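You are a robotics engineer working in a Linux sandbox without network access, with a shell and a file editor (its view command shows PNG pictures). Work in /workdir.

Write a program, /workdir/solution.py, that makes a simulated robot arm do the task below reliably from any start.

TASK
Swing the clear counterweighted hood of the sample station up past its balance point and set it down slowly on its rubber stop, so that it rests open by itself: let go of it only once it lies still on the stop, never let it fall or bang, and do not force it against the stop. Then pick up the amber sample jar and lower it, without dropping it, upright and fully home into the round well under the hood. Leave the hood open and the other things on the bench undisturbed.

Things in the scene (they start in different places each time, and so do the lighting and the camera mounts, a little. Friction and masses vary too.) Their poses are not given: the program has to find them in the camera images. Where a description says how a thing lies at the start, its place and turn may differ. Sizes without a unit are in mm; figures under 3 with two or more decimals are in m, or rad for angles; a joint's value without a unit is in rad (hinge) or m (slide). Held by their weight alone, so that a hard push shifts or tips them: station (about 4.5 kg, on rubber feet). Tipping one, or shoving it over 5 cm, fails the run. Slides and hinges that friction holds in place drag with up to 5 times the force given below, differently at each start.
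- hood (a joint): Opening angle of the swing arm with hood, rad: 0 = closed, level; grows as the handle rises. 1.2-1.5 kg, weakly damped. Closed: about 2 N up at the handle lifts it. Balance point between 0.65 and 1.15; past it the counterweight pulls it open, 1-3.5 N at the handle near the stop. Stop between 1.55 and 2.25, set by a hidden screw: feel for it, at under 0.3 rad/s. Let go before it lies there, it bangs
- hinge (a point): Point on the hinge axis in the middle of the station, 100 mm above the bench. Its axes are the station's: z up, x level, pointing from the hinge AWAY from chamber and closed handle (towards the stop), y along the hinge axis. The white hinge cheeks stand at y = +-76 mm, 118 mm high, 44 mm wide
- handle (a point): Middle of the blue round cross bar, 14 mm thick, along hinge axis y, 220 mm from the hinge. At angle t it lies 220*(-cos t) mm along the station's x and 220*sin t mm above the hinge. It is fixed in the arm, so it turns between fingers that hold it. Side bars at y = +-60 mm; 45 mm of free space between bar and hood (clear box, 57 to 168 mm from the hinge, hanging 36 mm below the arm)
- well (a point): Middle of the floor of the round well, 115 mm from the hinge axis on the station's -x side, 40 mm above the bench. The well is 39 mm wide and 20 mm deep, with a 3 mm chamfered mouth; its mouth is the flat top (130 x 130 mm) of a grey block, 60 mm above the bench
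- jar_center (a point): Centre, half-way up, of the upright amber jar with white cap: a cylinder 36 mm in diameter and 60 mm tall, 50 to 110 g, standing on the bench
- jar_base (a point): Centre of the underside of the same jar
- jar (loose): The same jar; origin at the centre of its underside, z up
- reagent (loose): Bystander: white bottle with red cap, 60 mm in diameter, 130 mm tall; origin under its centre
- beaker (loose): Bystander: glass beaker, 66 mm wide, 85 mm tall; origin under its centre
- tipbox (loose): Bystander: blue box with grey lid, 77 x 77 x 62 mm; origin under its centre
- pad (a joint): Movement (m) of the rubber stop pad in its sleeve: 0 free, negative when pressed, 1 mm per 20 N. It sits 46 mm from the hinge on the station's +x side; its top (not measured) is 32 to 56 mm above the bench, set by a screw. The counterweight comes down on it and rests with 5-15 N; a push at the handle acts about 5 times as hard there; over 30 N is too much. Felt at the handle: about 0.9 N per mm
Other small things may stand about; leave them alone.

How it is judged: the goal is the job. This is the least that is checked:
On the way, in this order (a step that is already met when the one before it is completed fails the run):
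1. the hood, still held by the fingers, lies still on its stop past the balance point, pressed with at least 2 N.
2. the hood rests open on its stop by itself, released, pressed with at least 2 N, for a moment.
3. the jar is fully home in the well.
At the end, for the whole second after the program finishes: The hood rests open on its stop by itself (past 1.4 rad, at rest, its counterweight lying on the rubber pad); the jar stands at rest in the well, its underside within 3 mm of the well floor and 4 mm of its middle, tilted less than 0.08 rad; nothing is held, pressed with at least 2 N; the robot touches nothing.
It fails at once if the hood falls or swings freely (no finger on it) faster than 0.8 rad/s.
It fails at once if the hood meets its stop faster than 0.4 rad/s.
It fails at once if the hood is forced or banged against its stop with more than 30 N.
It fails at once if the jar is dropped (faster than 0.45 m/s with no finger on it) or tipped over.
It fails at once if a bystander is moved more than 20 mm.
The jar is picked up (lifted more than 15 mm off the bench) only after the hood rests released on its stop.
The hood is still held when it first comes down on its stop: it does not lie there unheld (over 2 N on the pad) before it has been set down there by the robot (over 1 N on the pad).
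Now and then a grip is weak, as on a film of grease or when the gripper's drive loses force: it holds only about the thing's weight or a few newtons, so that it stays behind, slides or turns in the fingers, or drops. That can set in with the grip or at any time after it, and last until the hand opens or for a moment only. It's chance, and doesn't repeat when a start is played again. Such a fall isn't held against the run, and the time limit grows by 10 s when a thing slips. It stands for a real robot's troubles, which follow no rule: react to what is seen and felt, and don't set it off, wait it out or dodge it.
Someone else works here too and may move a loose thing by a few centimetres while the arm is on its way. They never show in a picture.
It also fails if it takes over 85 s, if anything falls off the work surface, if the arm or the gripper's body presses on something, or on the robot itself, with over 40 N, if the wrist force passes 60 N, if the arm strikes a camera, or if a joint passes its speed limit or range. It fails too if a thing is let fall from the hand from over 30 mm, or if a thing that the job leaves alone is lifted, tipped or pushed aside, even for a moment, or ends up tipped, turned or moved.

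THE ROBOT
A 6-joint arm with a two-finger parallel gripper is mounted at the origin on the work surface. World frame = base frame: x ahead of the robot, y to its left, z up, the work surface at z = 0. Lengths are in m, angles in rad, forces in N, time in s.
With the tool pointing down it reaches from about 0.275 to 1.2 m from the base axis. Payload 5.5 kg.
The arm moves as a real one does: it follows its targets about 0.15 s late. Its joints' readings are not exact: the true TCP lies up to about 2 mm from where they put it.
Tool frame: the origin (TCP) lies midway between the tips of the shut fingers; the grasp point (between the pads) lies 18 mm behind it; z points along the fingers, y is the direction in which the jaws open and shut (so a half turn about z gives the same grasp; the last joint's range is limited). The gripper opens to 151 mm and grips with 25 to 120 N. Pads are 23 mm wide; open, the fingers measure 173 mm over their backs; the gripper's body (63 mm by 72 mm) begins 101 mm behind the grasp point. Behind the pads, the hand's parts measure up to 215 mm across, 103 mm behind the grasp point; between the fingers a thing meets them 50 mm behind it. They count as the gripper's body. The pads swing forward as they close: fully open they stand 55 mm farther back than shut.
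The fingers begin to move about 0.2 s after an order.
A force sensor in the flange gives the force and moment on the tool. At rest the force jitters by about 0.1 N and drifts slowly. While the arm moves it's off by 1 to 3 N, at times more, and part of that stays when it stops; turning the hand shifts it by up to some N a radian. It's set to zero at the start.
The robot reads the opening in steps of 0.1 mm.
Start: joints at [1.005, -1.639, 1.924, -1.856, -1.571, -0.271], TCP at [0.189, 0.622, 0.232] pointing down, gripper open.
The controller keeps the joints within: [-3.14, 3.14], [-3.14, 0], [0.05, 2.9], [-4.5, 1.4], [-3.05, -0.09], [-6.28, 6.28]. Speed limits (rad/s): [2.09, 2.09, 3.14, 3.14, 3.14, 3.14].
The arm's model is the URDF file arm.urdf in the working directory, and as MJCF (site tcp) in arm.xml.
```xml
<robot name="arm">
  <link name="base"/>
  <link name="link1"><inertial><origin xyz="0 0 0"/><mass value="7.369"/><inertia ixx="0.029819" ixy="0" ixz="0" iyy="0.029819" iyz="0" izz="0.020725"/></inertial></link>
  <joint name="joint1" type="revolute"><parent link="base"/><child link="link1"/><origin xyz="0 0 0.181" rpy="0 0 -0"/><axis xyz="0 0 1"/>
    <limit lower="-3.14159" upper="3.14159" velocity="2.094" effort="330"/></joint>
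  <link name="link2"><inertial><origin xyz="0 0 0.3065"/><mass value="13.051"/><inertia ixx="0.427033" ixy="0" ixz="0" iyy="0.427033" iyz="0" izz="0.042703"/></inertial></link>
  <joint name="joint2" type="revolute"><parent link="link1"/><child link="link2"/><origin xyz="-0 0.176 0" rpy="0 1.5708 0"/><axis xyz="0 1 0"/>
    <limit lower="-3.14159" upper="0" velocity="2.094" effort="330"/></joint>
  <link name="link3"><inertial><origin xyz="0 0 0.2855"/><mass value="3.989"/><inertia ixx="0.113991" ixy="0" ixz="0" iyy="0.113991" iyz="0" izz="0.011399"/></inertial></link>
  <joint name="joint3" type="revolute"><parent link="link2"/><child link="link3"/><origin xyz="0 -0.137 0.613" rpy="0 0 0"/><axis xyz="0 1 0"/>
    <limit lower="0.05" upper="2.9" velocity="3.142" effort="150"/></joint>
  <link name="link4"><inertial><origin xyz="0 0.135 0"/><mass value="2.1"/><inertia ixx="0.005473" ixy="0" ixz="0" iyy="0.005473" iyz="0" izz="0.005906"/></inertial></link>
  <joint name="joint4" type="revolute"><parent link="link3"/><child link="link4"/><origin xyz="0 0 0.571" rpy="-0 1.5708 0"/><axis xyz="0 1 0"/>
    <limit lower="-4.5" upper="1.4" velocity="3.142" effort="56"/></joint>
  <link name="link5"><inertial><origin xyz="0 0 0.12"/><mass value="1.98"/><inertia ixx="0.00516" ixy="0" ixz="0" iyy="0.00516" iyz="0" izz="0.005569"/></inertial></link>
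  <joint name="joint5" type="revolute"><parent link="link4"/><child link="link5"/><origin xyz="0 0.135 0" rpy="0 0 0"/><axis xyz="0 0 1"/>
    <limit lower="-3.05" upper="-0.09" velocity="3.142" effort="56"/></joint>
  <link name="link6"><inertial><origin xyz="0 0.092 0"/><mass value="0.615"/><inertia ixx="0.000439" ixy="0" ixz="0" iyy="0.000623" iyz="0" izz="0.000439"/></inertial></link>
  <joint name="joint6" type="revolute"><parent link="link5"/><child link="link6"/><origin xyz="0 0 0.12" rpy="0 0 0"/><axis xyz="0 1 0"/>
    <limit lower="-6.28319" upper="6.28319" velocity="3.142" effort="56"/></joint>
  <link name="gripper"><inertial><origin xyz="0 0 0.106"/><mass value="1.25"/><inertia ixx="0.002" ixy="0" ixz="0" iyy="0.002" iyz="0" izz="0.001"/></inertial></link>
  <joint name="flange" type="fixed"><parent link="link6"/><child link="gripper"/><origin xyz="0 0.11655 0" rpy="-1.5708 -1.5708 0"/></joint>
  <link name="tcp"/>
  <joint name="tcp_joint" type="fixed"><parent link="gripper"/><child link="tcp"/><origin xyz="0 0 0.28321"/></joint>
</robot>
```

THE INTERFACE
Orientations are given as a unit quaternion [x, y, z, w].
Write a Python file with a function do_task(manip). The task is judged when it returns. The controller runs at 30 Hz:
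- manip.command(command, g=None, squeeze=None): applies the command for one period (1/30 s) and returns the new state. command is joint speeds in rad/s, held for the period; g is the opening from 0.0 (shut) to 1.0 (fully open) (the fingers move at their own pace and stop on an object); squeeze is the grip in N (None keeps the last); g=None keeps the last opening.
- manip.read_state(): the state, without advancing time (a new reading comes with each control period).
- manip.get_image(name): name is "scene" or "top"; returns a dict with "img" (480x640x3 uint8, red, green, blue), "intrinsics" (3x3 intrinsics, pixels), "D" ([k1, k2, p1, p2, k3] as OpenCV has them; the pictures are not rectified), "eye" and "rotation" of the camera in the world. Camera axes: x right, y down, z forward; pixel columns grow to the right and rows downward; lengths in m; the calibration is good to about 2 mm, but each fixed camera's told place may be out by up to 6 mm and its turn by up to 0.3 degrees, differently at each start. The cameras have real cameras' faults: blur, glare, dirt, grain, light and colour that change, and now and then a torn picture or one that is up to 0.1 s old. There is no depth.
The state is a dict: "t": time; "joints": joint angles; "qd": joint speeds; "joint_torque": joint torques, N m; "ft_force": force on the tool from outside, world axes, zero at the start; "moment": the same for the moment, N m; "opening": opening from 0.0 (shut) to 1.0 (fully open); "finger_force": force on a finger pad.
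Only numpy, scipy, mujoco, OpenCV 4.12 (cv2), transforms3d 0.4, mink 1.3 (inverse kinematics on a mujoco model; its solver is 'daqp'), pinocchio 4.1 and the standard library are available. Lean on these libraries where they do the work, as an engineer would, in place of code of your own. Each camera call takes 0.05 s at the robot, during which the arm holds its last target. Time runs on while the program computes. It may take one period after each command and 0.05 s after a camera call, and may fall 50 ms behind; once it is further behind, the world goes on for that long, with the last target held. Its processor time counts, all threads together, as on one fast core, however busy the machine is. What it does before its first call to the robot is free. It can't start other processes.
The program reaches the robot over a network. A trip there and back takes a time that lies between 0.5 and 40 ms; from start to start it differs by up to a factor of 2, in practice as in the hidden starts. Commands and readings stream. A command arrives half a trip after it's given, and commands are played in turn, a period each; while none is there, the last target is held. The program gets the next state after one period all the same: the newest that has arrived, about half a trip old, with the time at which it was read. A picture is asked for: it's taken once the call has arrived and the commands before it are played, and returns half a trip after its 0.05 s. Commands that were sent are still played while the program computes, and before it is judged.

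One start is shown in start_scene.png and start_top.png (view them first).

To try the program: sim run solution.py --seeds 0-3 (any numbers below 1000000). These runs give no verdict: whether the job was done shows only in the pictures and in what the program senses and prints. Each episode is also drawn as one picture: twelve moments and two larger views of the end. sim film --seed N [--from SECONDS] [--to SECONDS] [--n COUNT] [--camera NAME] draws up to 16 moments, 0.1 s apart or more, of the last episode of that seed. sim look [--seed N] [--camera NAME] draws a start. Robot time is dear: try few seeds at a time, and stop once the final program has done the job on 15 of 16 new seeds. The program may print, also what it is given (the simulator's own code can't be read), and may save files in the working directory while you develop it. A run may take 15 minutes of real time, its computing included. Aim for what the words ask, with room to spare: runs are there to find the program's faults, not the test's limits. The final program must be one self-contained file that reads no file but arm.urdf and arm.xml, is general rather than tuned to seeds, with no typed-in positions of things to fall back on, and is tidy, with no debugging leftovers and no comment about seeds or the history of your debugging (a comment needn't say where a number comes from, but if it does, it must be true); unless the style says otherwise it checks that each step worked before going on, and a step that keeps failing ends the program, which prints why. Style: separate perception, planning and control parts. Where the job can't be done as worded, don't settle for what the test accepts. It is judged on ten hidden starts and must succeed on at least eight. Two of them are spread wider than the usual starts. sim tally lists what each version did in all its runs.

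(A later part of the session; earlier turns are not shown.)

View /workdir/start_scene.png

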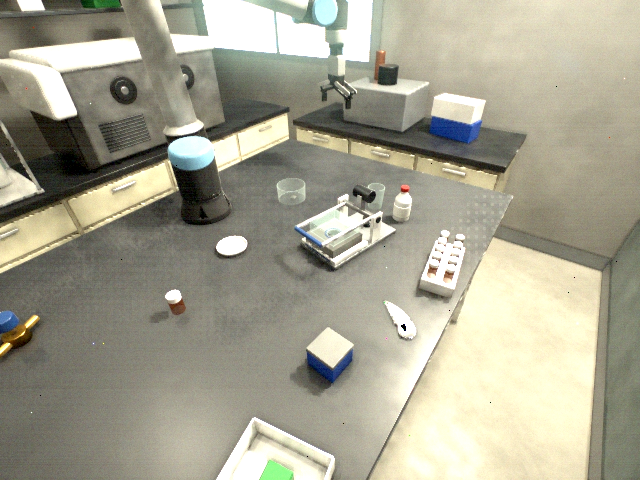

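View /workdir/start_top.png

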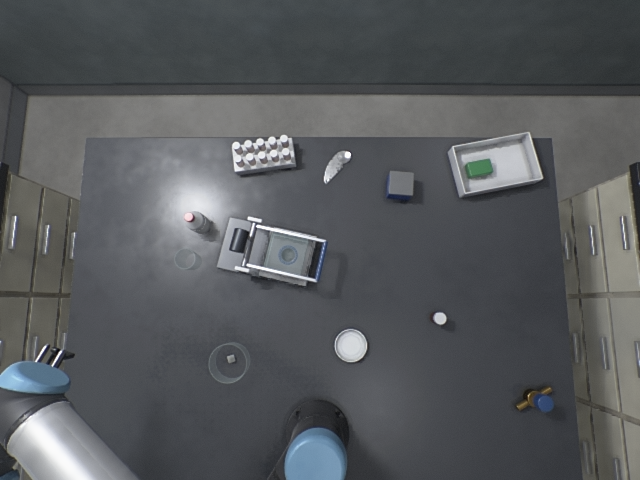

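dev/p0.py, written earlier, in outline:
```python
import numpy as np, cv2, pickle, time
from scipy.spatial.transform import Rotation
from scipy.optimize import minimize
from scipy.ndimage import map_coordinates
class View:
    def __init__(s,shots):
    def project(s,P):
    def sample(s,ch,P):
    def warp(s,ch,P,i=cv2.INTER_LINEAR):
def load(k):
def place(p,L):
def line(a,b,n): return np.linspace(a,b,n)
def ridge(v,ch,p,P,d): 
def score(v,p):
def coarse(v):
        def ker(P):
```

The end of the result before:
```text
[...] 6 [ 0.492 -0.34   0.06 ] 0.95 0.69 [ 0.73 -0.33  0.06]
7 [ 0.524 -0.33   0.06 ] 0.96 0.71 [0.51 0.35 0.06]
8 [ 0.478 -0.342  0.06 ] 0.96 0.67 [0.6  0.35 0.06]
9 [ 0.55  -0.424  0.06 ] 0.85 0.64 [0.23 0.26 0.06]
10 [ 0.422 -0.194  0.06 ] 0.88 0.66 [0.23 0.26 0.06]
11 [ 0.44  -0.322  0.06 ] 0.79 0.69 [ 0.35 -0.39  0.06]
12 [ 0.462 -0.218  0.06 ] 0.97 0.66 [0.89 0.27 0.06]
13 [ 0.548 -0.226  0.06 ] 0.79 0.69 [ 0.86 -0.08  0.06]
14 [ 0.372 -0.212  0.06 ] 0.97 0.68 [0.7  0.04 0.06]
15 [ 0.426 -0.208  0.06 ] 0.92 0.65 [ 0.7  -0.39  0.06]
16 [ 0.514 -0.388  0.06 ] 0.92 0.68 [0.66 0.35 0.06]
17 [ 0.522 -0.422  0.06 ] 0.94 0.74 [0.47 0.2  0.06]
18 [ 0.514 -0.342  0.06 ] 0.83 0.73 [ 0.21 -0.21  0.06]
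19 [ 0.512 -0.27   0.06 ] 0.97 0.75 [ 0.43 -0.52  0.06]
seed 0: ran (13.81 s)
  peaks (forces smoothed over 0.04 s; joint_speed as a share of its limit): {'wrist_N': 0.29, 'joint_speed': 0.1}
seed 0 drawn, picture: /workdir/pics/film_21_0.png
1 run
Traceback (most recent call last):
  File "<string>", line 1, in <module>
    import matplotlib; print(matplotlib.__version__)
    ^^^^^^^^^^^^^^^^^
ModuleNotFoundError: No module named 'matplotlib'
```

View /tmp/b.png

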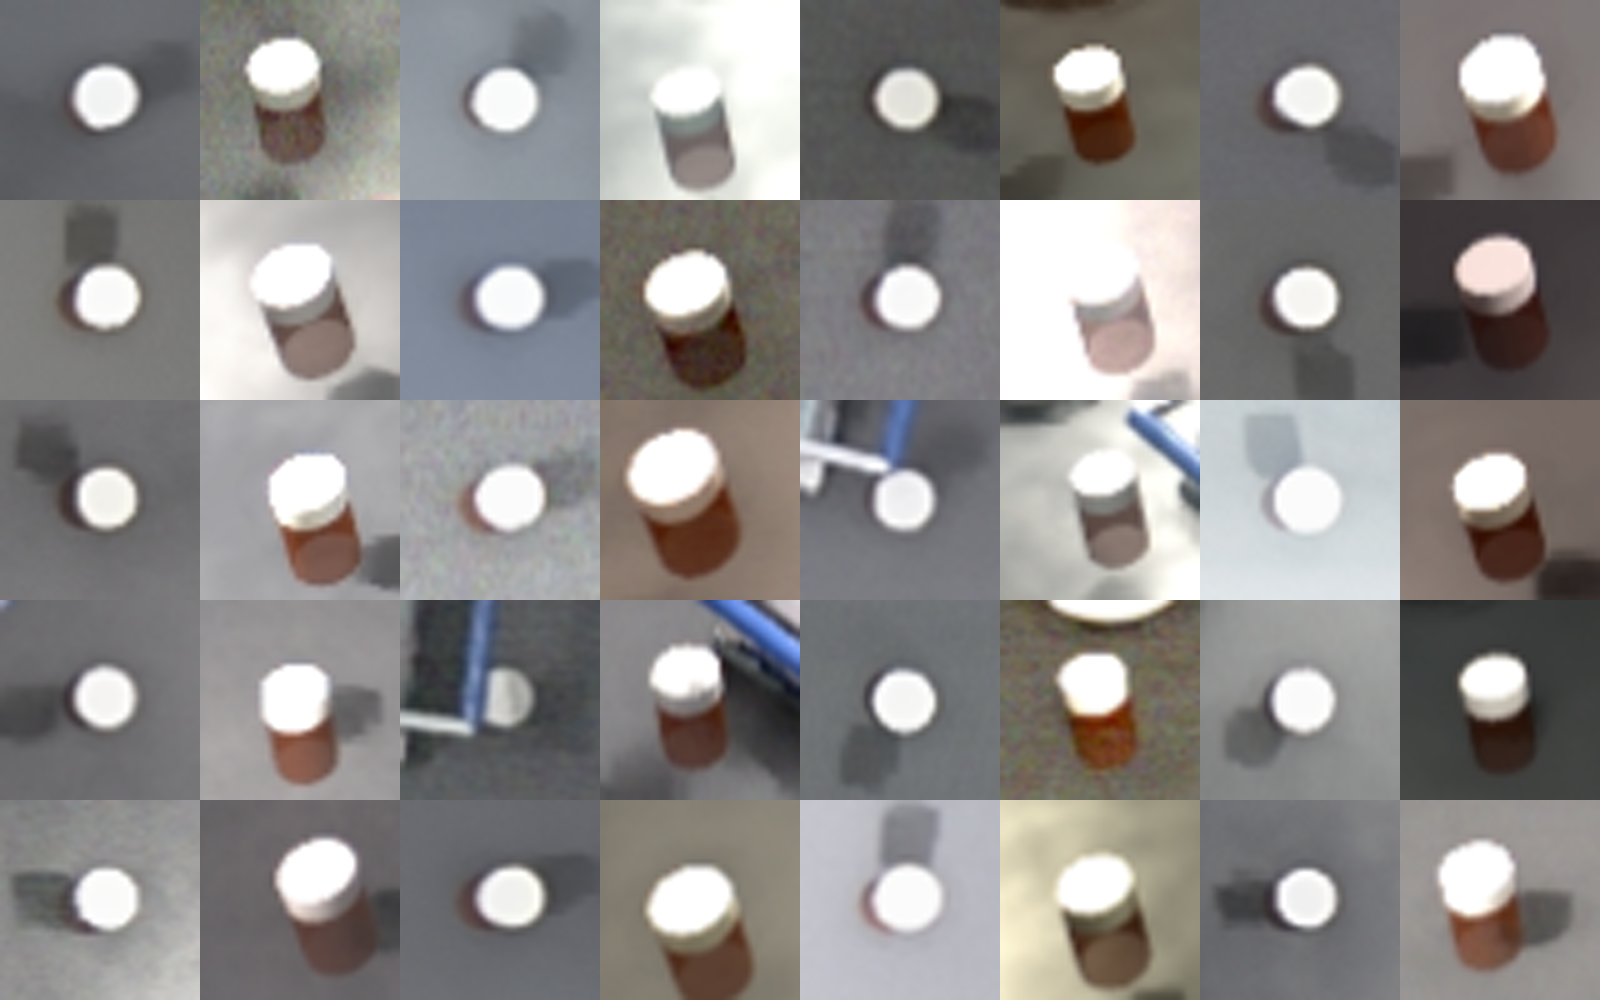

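```bash
cd /workdir; cat > dev/plot.py <<'E'
import numpy as np, cv2
def plot(panels,fn='/tmp/p.png',W=1500,Hh=230):
    cols=[(200,0,0),(0,140,0),(0,0,220),(0,150,200),(160,0,160),(90,90,90)]
    out=[]
    for title,t,Y in panels:
        t=np.asarray(t,float);Y=np.asarray(Y,float).reshape(len(t),-1); im=np.full((Hh,W,3),255,np.uint8)
        lo,hi=np.nanmin(Y),np.nanmax(Y); hi+=1e-9
        X=lambda x:(60+(x-t.min())/(np.ptp(t)+1e-9)*(W-70)); Z=lambda y:Hh-20-(y-lo)/(hi-lo)*(Hh-40)
        def ticks(a,b,n):
            s=(b-a)/n; e=10**np.floor(np.log10(s)); s=min([m*e for m in(1,2,5,10) if m*e>=s]); return np.arange(np.ceil(a/s)*s,b,s)
        for y in ticks(lo,hi,7): cv2.line(im,(60,int(Z(y))),(W,int(Z(y))),(225,)*3); cv2.putText(im,'%.4g'%(round(y,9)),(2,int(Z(y))+4),0,.4,(0,0,0))
        for x in ticks(t.min(),t.max(),25): cv2.line(im,(int(X(x)),15),(int(X(x)),Hh-20),(225,)*3); cv2.putText(im,'%.4g'%x,(int(X(x))-8,Hh-5),0,.4,(0,0,0))
        for k in range(Y.shape[1]): cv2.polylines(im,[np.c_[X(t),Z(Y[:,k])].astype(np.int32)],False,cols[k%6],1,cv2.LINE_AA)
        cv2.putText(im,title+'  (blue, green, red)',(70,12),0,.45,(0,0,0)); out.append(im)
    cv2.imwrite(fn,np.vstack(out))
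E
cd dev; python -c "
import pickle,numpy as np
from plot import plot
L=pickle.load(open('e1.pkl','rb'));g=lambda k:np.array([l[2][k] for l in L]);t=g('t');v=np.array([l[0] for l in L]);q=g('joints')
tgt=q[0]+np.cumsum(v,0)/30
print(np.c_[t,(tgt[:,0]-q[:,0])/-.02,g('qd')[:,0]/-.02][18:56].round(3))
print(g('opening')[98:210].round(3)); print(g('finger_force')[98:210].round(1))
plot([('err',t,(tgt-q)[:,[0,2]]),('F',t,g('ft_force')),('M',t,g('moment')),('q5',t,q[:,4])])
"
```

View /tmp/p.png

```text
[[ 6.330e-01  0.000e+00  1.000e-03]
 [ 6.670e-01  0.000e+00 -3.500e-02]
 [ 7.000e-01  3.300e-02 -2.000e-03]
 [ 7.330e-01  6.400e-02  1.630e-01]
 [ 7.670e-01  9.000e-02  2.330e-01]
 [ 8.000e-01  1.110e-01  5.380e-01]
 [ 8.330e-01  1.250e-01  6.440e-01]
 [ 8.670e-01  1.350e-01  7.050e-01]
 [ 9.000e-01  1.410e-01  8.230e-01]
 [ 9.330e-01  1.460e-01  8.780e-01]
 [ 9.670e-01  1.480e-01  8.900e-01]
 [ 1.000e+00  1.500e-01  9.740e-01]
 [ 1.033e+00  1.510e-01  9.420e-01]
 [ 1.067e+00  1.520e-01  9.710e-01]
 [ 1.100e+00  1.520e-01  9.530e-01]
 [ 1.133e+00  1.520e-01  1.028e+00]
 [ 1.167e+00  1.530e-01  9.750e-01]
 [ 1.200e+00  1.520e-01  9.940e-01]
 [ 1.233e+00  1.530e-01  1.031e+00]
 [ 1.267e+00  1.530e-01  9.650e-01]
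 [ 1.300e+00  1.530e-01  1.012e+00]
 [ 1.333e+00  1.530e-01  1.025e+00]
 [ 1.367e+00  1.200e-01  9.380e-01]
 [ 1.400e+00  8.800e-02  9.070e-01]
 [ 1.433e+00  6.100e-02  7.480e-01]
 [ 1.467e+00  4.100e-02  5.420e-01]
 [ 1.500e+00  2.800e-02  3.540e-01]
 [ 1.533e+00  1.800e-02  2.020e-01]
 [ 1.567e+00  1.200e-02  1.390e-01]
 [ 1.600e+00  7.000e-03  4.300e-02]
 [ 1.633e+00  4.000e-03  5.300e-02]
 [ 1.667e+00  3.000e-03  6.600e-02]
 [ 1.700e+00  2.000e-03  5.400e-02]
 [ 1.733e+00  1.000e-03 -1.100e-02]
 [ 1.767e+00  1.000e-03 -1.500e-02]
 [ 1.800e+00  1.000e-03 -5.000e-03]
 [ 1.833e+00  1.000e-03  0.000e+00]
 [ 1.867e+00  0.000e+00 -1.000e-02]]
[ 1.     1.     1.     1.     1.     1.     1.     1.     0.987  0.965
  0.941  0.913  0.883  0.85   0.815  0.778  0.738  0.696  0.652  0.606
  0.562  0.526  0.49   0.454  0.419  0.383  0.348  0.313  0.301  0.3
  0.3    0.3    0.3    0.3    0.3    0.3    0.3    0.3    0.3    0.3
  0.3    0.3    0.3    0.3    0.3    0.3    0.3    0.3    0.3    0.3
  0.3    0.3    0.3    0.283  0.249  0.214  0.179  0.143  0.108  0.072
  0.037  0.006  0.001  0.     0.     0.     0.     0.    -0.     0.
 -0.    -0.     0.     0.    -0.     0.    -0.    -0.     0.     0.
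  0.     0.     0.     0.017  0.051  0.086  0.121  0.157  0.192  0.228
  0.263  0.294  0.299  0.3    0.3    0.3    0.3    0.3    0.3    0.3
  0.3    0.3    0.3    0.3    0.3    0.3    0.3    0.3    0.3    0.3
  0.3    0.3  ]
[0. 0. 0. 0. 0. 0. 0. 0. 0. 0. 0. 0. 0. 0. 0. 0. 0. 0. 0. 0. 0. 0. 0. 0.
 0. 0. 0. 0. 0. 0. 0. 0. 0. 0. 0. 0. 0. 0. 0. 0. 0. 0. 0. 0. 0. 0. 0. 0.
 0. 0. 0. 0. 0. 0. 0. 0. 0. 0. 0. 0. 0. 0. 0. 0. 0. 0. 0. 0. 0. 0. 0. 0.
 0. 0. 0. 0. 0. 0. 0. 0. 0. 0. 0. 0. 0. 0. 0. 0. 0. 0. 0. 0. 0. 0. 0. 0.
 0. 0. 0. 0. 0. 0. 0. 0. 0. 0. 0. 0. 0. 0. 0. 0.]
```

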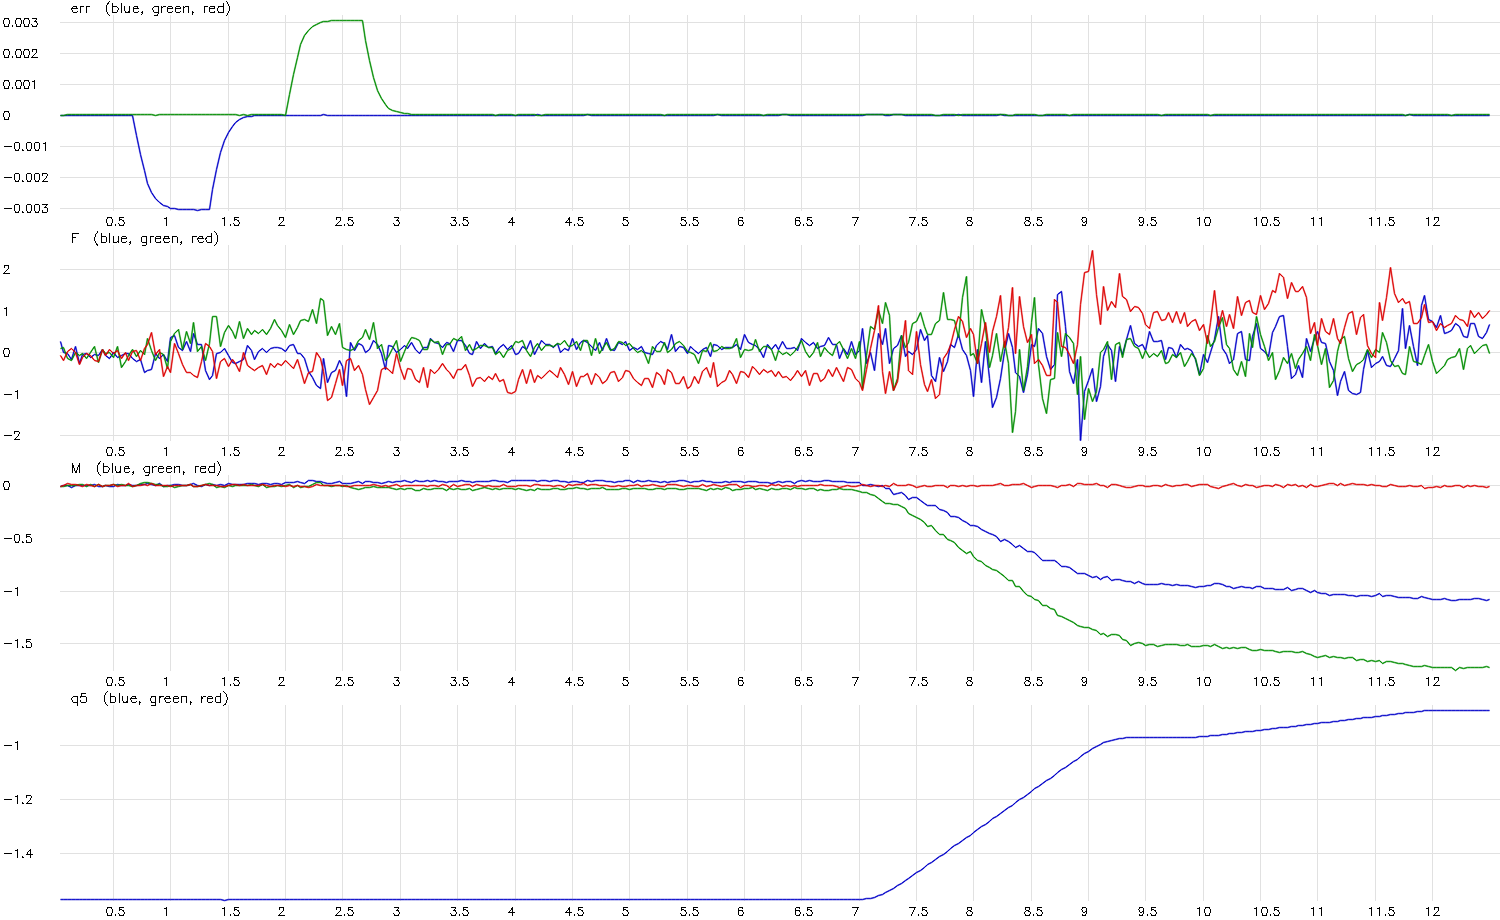

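```bash
cd /workdir; cat > dev/e2.py <<'E'
import sys; sys.path.insert(0,'/workdir/dev')
import numpy as np, pickle, mujoco, mink
from scipy.spatial.transform import Rotation, Slerp
import p0
DT=1/30
class Arm:
    def __init__(s):
        s.model=mujoco.MjModel.from_xml_path('arm.xml'); s.cfg=mink.Configuration(s.model); s.task=mink.FrameTask('tcp','site',1,1); s.log=[]; s.tag=''
    def start(s,m): s.m=m; s.s=m.read_state(); s.q=np.array(s.s['joints']); s.p,s.R=s.fk(s.q)
    def fk(s,q):
        s.cfg.update(q); T=s.cfg.get_transform_frame_to_world('tcp','site'); return T.translation()-.018*T.rotation().as_matrix()[:,2],T.rotation().as_matrix()
    def step(s,p,R,g=None,sq=None):
        s.task.set_target(mink.SE3.from_rotation_and_translation(mink.SO3.from_matrix(R),p+.018*R[:,2])); s.cfg.update(s.q)
        for _ in range(2): s.cfg.integrate_inplace(mink.solve_ik(s.cfg,[s.task],DT,'daqp',damping=1e-9),DT)
        q=s.cfg.q.copy(); s.s=s.m.command((q-s.q)/DT,g,sq); s.q=q; s.p,s.R=p,R
        s.pm,s.Rm=s.fk(s.s['joints']); s.log.append(dict(s.s,p=p,R=R,pm=s.pm,Rm=s.Rm,tag=s.tag))
    def move(s,p,R,T,g=None,sq=None):
        p0_=s.p; sl=Slerp([0,1],Rotation.from_matrix([s.R,R])); n=int(T*30)
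        for i in range(1,n+1):
            u=i/n;u=u**3*(10-15*u+6*u*u); s.step(p0_+(p-p0_)*u,sl(min(u,1)).as_matrix(),g,sq)
    def hold(s,n,g=None,sq=None):
        for i in range(n): s.step(s.p,s.R,g,sq)
        return np.mean([l['ft_force'] for l in s.log[-5:]],0),np.mean([l['moment'] for l in s.log[-5:]],0)
    def touch(s,d,v,L):
        F,M=s.hold(10)
        for i in range(int(L/v*30)):
            s.step(s.p+d*v*DT,s.R)
            if np.linalg.norm(s.s['moment']-M)>.3 or np.linalg.norm(s.s['ft_force']-F)>4: break
        c=s.pm.copy(); s.hold(10); s.move(c-d*.003,s.R,.4); return c
A=Arm()
def do_task(m):
  try:
    top=p0.View([m.get_image('top') for _ in range(3)])
    pose=p0.refine(top,p0.coarse(top)[0])[0]; A.start(m)
    Rs=Rotation.from_euler('z',pose[2]).as_matrix(); h=np.array([pose[0],pose[1],.1])
    u=lambda t:Rs@[-np.cos(t),0,np.sin(t)]; n=lambda t:Rs@[np.sin(t),0,np.cos(t)]; Y=Rs[:,1]
    sg=np.sign(A.R[:,1]@n(1.57))
    ori=lambda f:np.c_[np.cross(sg*n(f),-u(f)),sg*n(f),-u(f)]
    f0=1.2; H=h+.22*u(0)
    A.move(H+u(f0)*.12,ori(f0),3,50/151,25); A.move(H,ori(f0),1.5)
    A.tag='tx'; A.move(H-n(f0)*.006,A.R,.4); c=A.touch(-n(f0),.005,.03); dx=((c-H)@n(f0)+.018)/np.sin(f0); print('dx',dx); h=h+Rs[:,0]*dx; H=h+.22*u(0)
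    cs=[]
    for k in(1,-1):
        A.tag='ty'; A.move(H+k*Y*.031,A.R,1); c=A.touch(k*Y,.005,.03); cs.append((c-H)@Y)
    print('y',cs); h=h+Y*np.mean(cs); H=h+.22*u(0)
    A.tag='grip'; A.move(H,A.R,1); A.hold(8); A.hold(30,0.); print(A.s)
    t=0;w=0; A.tag='swing'
    while t<1.5:
        w=min(w+.4*DT,.3,.04+np.sqrt(2*.3*max(1.48-t,0))); t+=w*DT
        f=.5*(f0+t+np.hypot(t-f0,.15))-.5*(np.hypot(f0,.15)-f0)
        A.step(h+.22*u(t),ori(f))
        if np.linalg.norm(A.s['ft_force'])>30: print('force'); return
    A.tag='feel'; df=f-t; Ms=[]
    while t<2.27:
        t+=.04*DT; A.step(h+.22*u(t),ori(t+df)); Ms.append(A.s['moment']@Y)
        if len(Ms)>20:
            pf=np.polyfit(np.arange(len(Ms))[-45:-6],Ms[-45:-6],1)
            if abs(Ms[-1]-np.polyval(pf,len(Ms)-1))>.2: break
    print('t',t); A.tag='stop'; A.hold(30); A.tag='rel'
    for g in np.linspace(14,20,30): A.hold(1,g/151)
    A.hold(20,45/151); A.move(A.p+u(t+df)*.06,A.R,1); A.hold(10)
  finally:
    pickle.dump((A.log,h,Rs),open('/workdir/dev/e2.pkl','wb'))
E
sim run dev/e2.py --seeds 3; cd dev; cat > v2.py <<'E'
import pickle,numpy as np
from plot import plot
L,h,Rs=pickle.load(open('e2.pkl','rb'));g=lambda k:np.array([l[k] for l in L]);t=g('t');F=g('ft_force')@Rs;M=g('moment')@Rs;P=(g('pm')-h)@Rs;Pt=(g('p')-h)@Rs
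tag=g('tag');a=np.isin(tag,['tx','ty','grip'])
plot([('F',t[a],F[a]),('M',t[a],M[a]),('P',t[a],(P-[-.22,0,0])[a]*1e3),('err',t[a],(Pt-P)[a]*1e3),('ff',t[a],g('finger_force')[a])],'/tmp/p.png')
a=np.isin(tag,['swing','feel','stop','rel']);th=np.arctan2(P[:,2],-P[:,0]);Ft=np.einsum('nij,ni->nj',g('Rm'),g('ft_force'))
plot([('F tool',t[a],Ft[a]),('M',t[a],M[a]),('th',t[a],th[a]),('open',t[a],np.minimum(g('opening')[a]*151,18)),('ff',t[a],g('finger_force')[a])],'/tmp/q.png')
E
python v2.py
```

View /tmp/p.png

View /tmp/q.png

```text
seed 3: stopped at 5.43 s: the force at the wrist passed 60 N (5.43 s, 0.88 s of it while the program computed)
  peaks (forces smoothed over 0.04 s; joint_speed as a share of its limit): {'wrist_N': 68.48, 'joint_speed': 0.64}; upsets: ['station was moved 25 mm at 2.7 s']
seed 3 drawn, picture: /workdir/pics/film_22_3.png
1 run
Traceback (most recent call last):
  File "/workdir/dev/v2.py", line 5, in <module>
    plot([('F',t[a],F[a]),('M',t[a],M[a]),('P',t[a],(P-[-.22,0,0])[a]*1e3),('err',t[a],(Pt-P)[a]*1e3),('ff',t[a],g('finger_force')[a])],'/tmp/p.png')
    ~~~~^^^^^^^^^^^^^^^^^^^^^^^^^^^^^^^^^^^^^^^^^^^^^^^^^^^^^^^^^^^^^^^^^^^^^^^^^^^^^^^^^^^^^^^^^^^^^^^^^^^^^^^^^^^^^^^^^^^^^^^^^^^^^^^^^^^^^^^^^^^^^
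  File "/workdir/dev/plot.py", line 6, in plot
    t=np.asarray(t,float);Y=np.asarray(Y,float).reshape(len(t),-1); im=np.full((Hh,W,3),255,np.uint8)
                            ~~~~~~~~~~~~~~~~~~~~~~~~~~~^^^^^^^^^^^
ValueError: cannot reshape array of size 0 into shape (0,newaxis)
```

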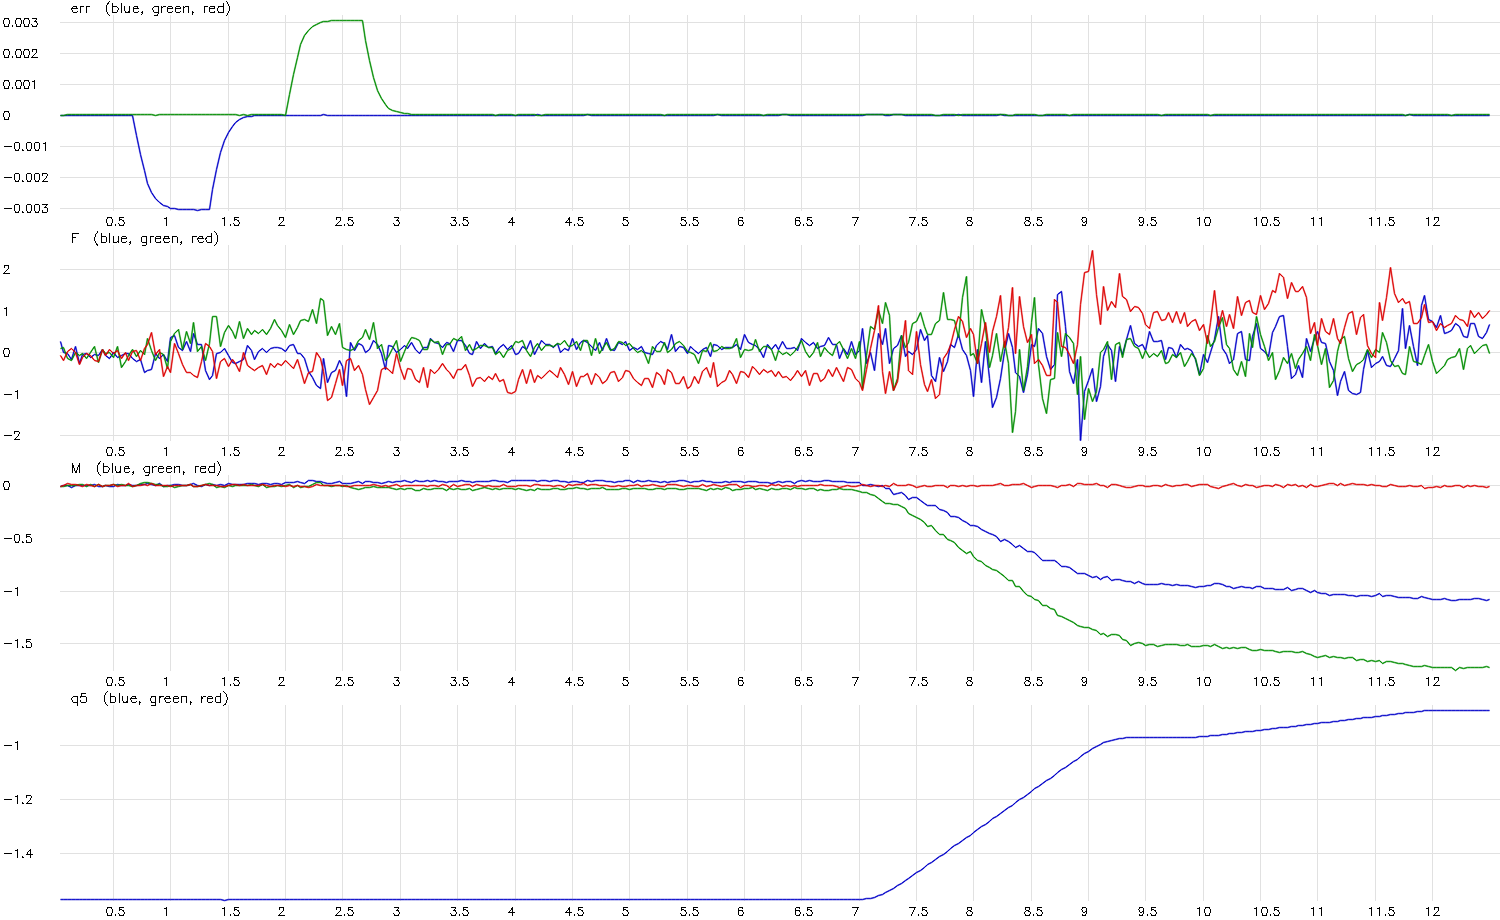

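```text
The path /tmp/q.png does not exist. Please provide a valid path.
```

```bash
cd /workdir; sim film --seed 3 --from 2.0 --to 5.4 --n 9
```

View /workdir/pics/film_22_3.png

```text
picture: /workdir/pics/part_0_3.png
```

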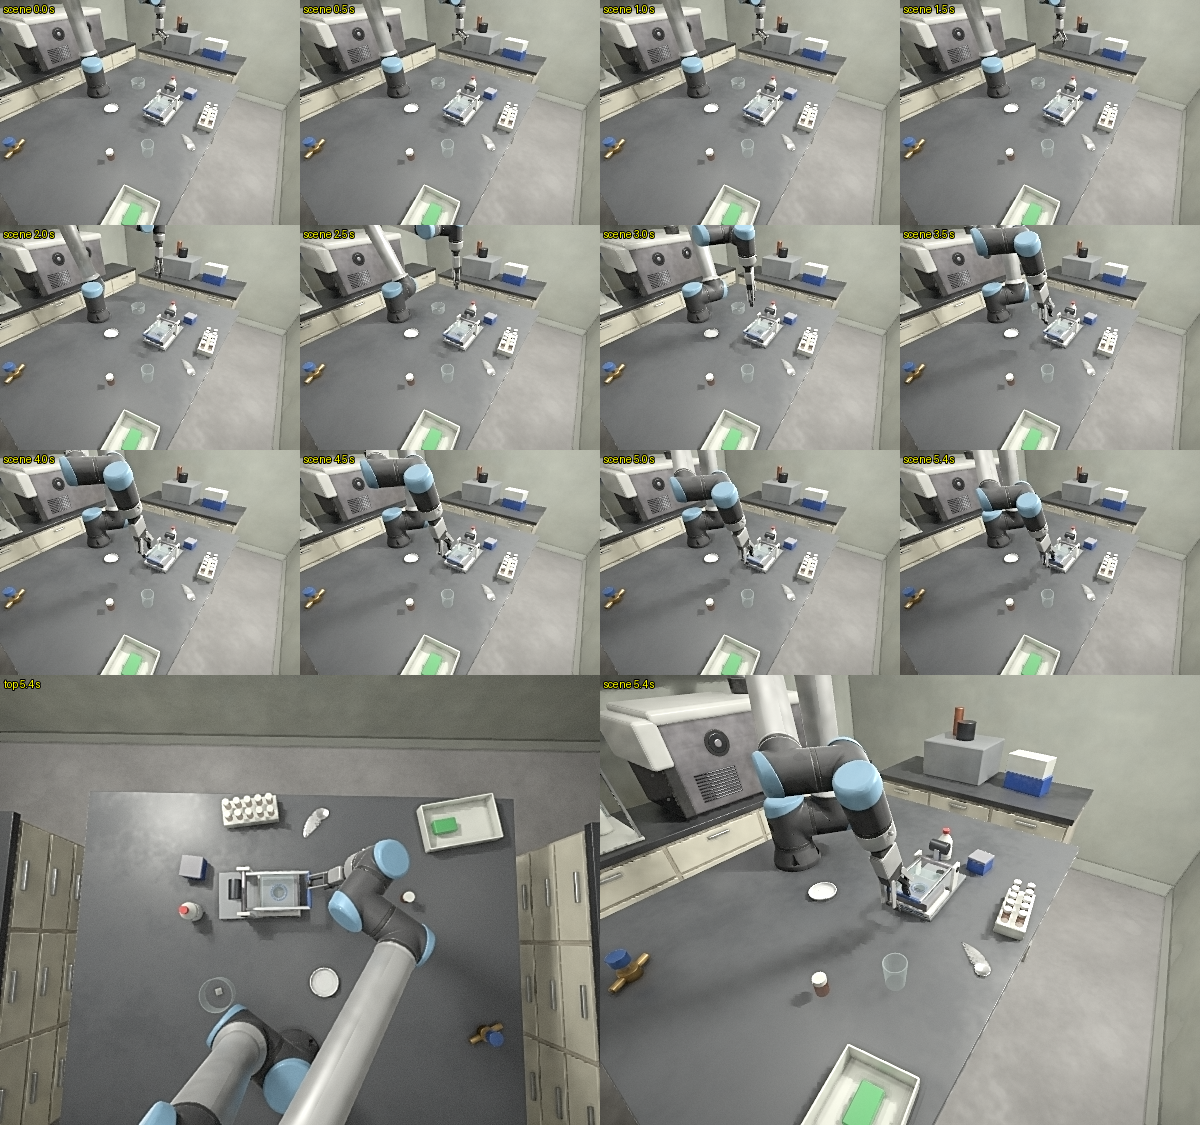

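```bash
cd /workdir; python - <<'E'
s=open('dev/e2.py').read()
s=s.replace("""3,50/151,25); A.move(H,ori(f0),1.5)""","""3,50/151,25); A.hold(6)
    sh=[m.get_image('top') for _ in range(3)]; pickle.dump({'top':sh,'scene':[m.get_image('scene') for _ in range(3)]},open('/workdir/dev/data/h3.pkl','wb'))
    top=p0.View(sh); p2=p0.refine(top,p0.coarse(top)[0])[0]; print(pose,p2); pose=p2
    Rs=Rotation.from_euler('z',pose[2]).as_matrix(); h=np.array([pose[0],pose[1],.1]);Y=Rs[:,1];H=h+.22*u(0)
    A.move(H+u(f0)*.06,ori(f0),1); A.move(H,ori(f0),1.5)""")
open('dev/e2.py','w').write(s)
E
sim run dev/e2.py --seeds 3; cd dev; python v2.py
```

View /tmp/p.png

View /tmp/q.png

```text
seed 3: ran (48.65 s, 1.72 s of it while the program computed)
  peaks (forces smoothed over 0.04 s; joint_speed as a share of its limit): {'wrist_N': 25.49, 'joint_speed': 0.64}; upsets: ['station was moved 25 mm at 2.7 s']
  printed:
    [0.57775686 0.15339642 1.61150827] [0.56528579 0.17497198 1.61226345]
    dx 0.002806806196517799
    y [np.float64(0.04436462651907066), np.float64(-0.040879721004103746)]
    {'t': 22.8083, 'joints': array([-0.59365403, -1.59636256,  2.17200254, -1.91997007, -1.27491096,
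           -0.66907743]), 'qd': array([ 0.00085691,  0.00119698, -0.00162804,  0.0009202 , -0.00066658,
           -0.00138878]), 'joint_torque': array([  0.4917752 , -36.40488316, -39.76275417,  -4.11839603,
             1.1953962 ,   0.10656749]), 'ft_force': array([-1.48577666, -2.31559322,  3.63008686]), 'moment': array([-0.87115689,  0.77394457,  0.41587632]), 'finger_force': 24.965460235252976, 'opening': 0.0813793103448276}
    t 2.0822426654271418
seed 3 drawn, picture: /workdir/pics/film_23_3.png
1 run
```

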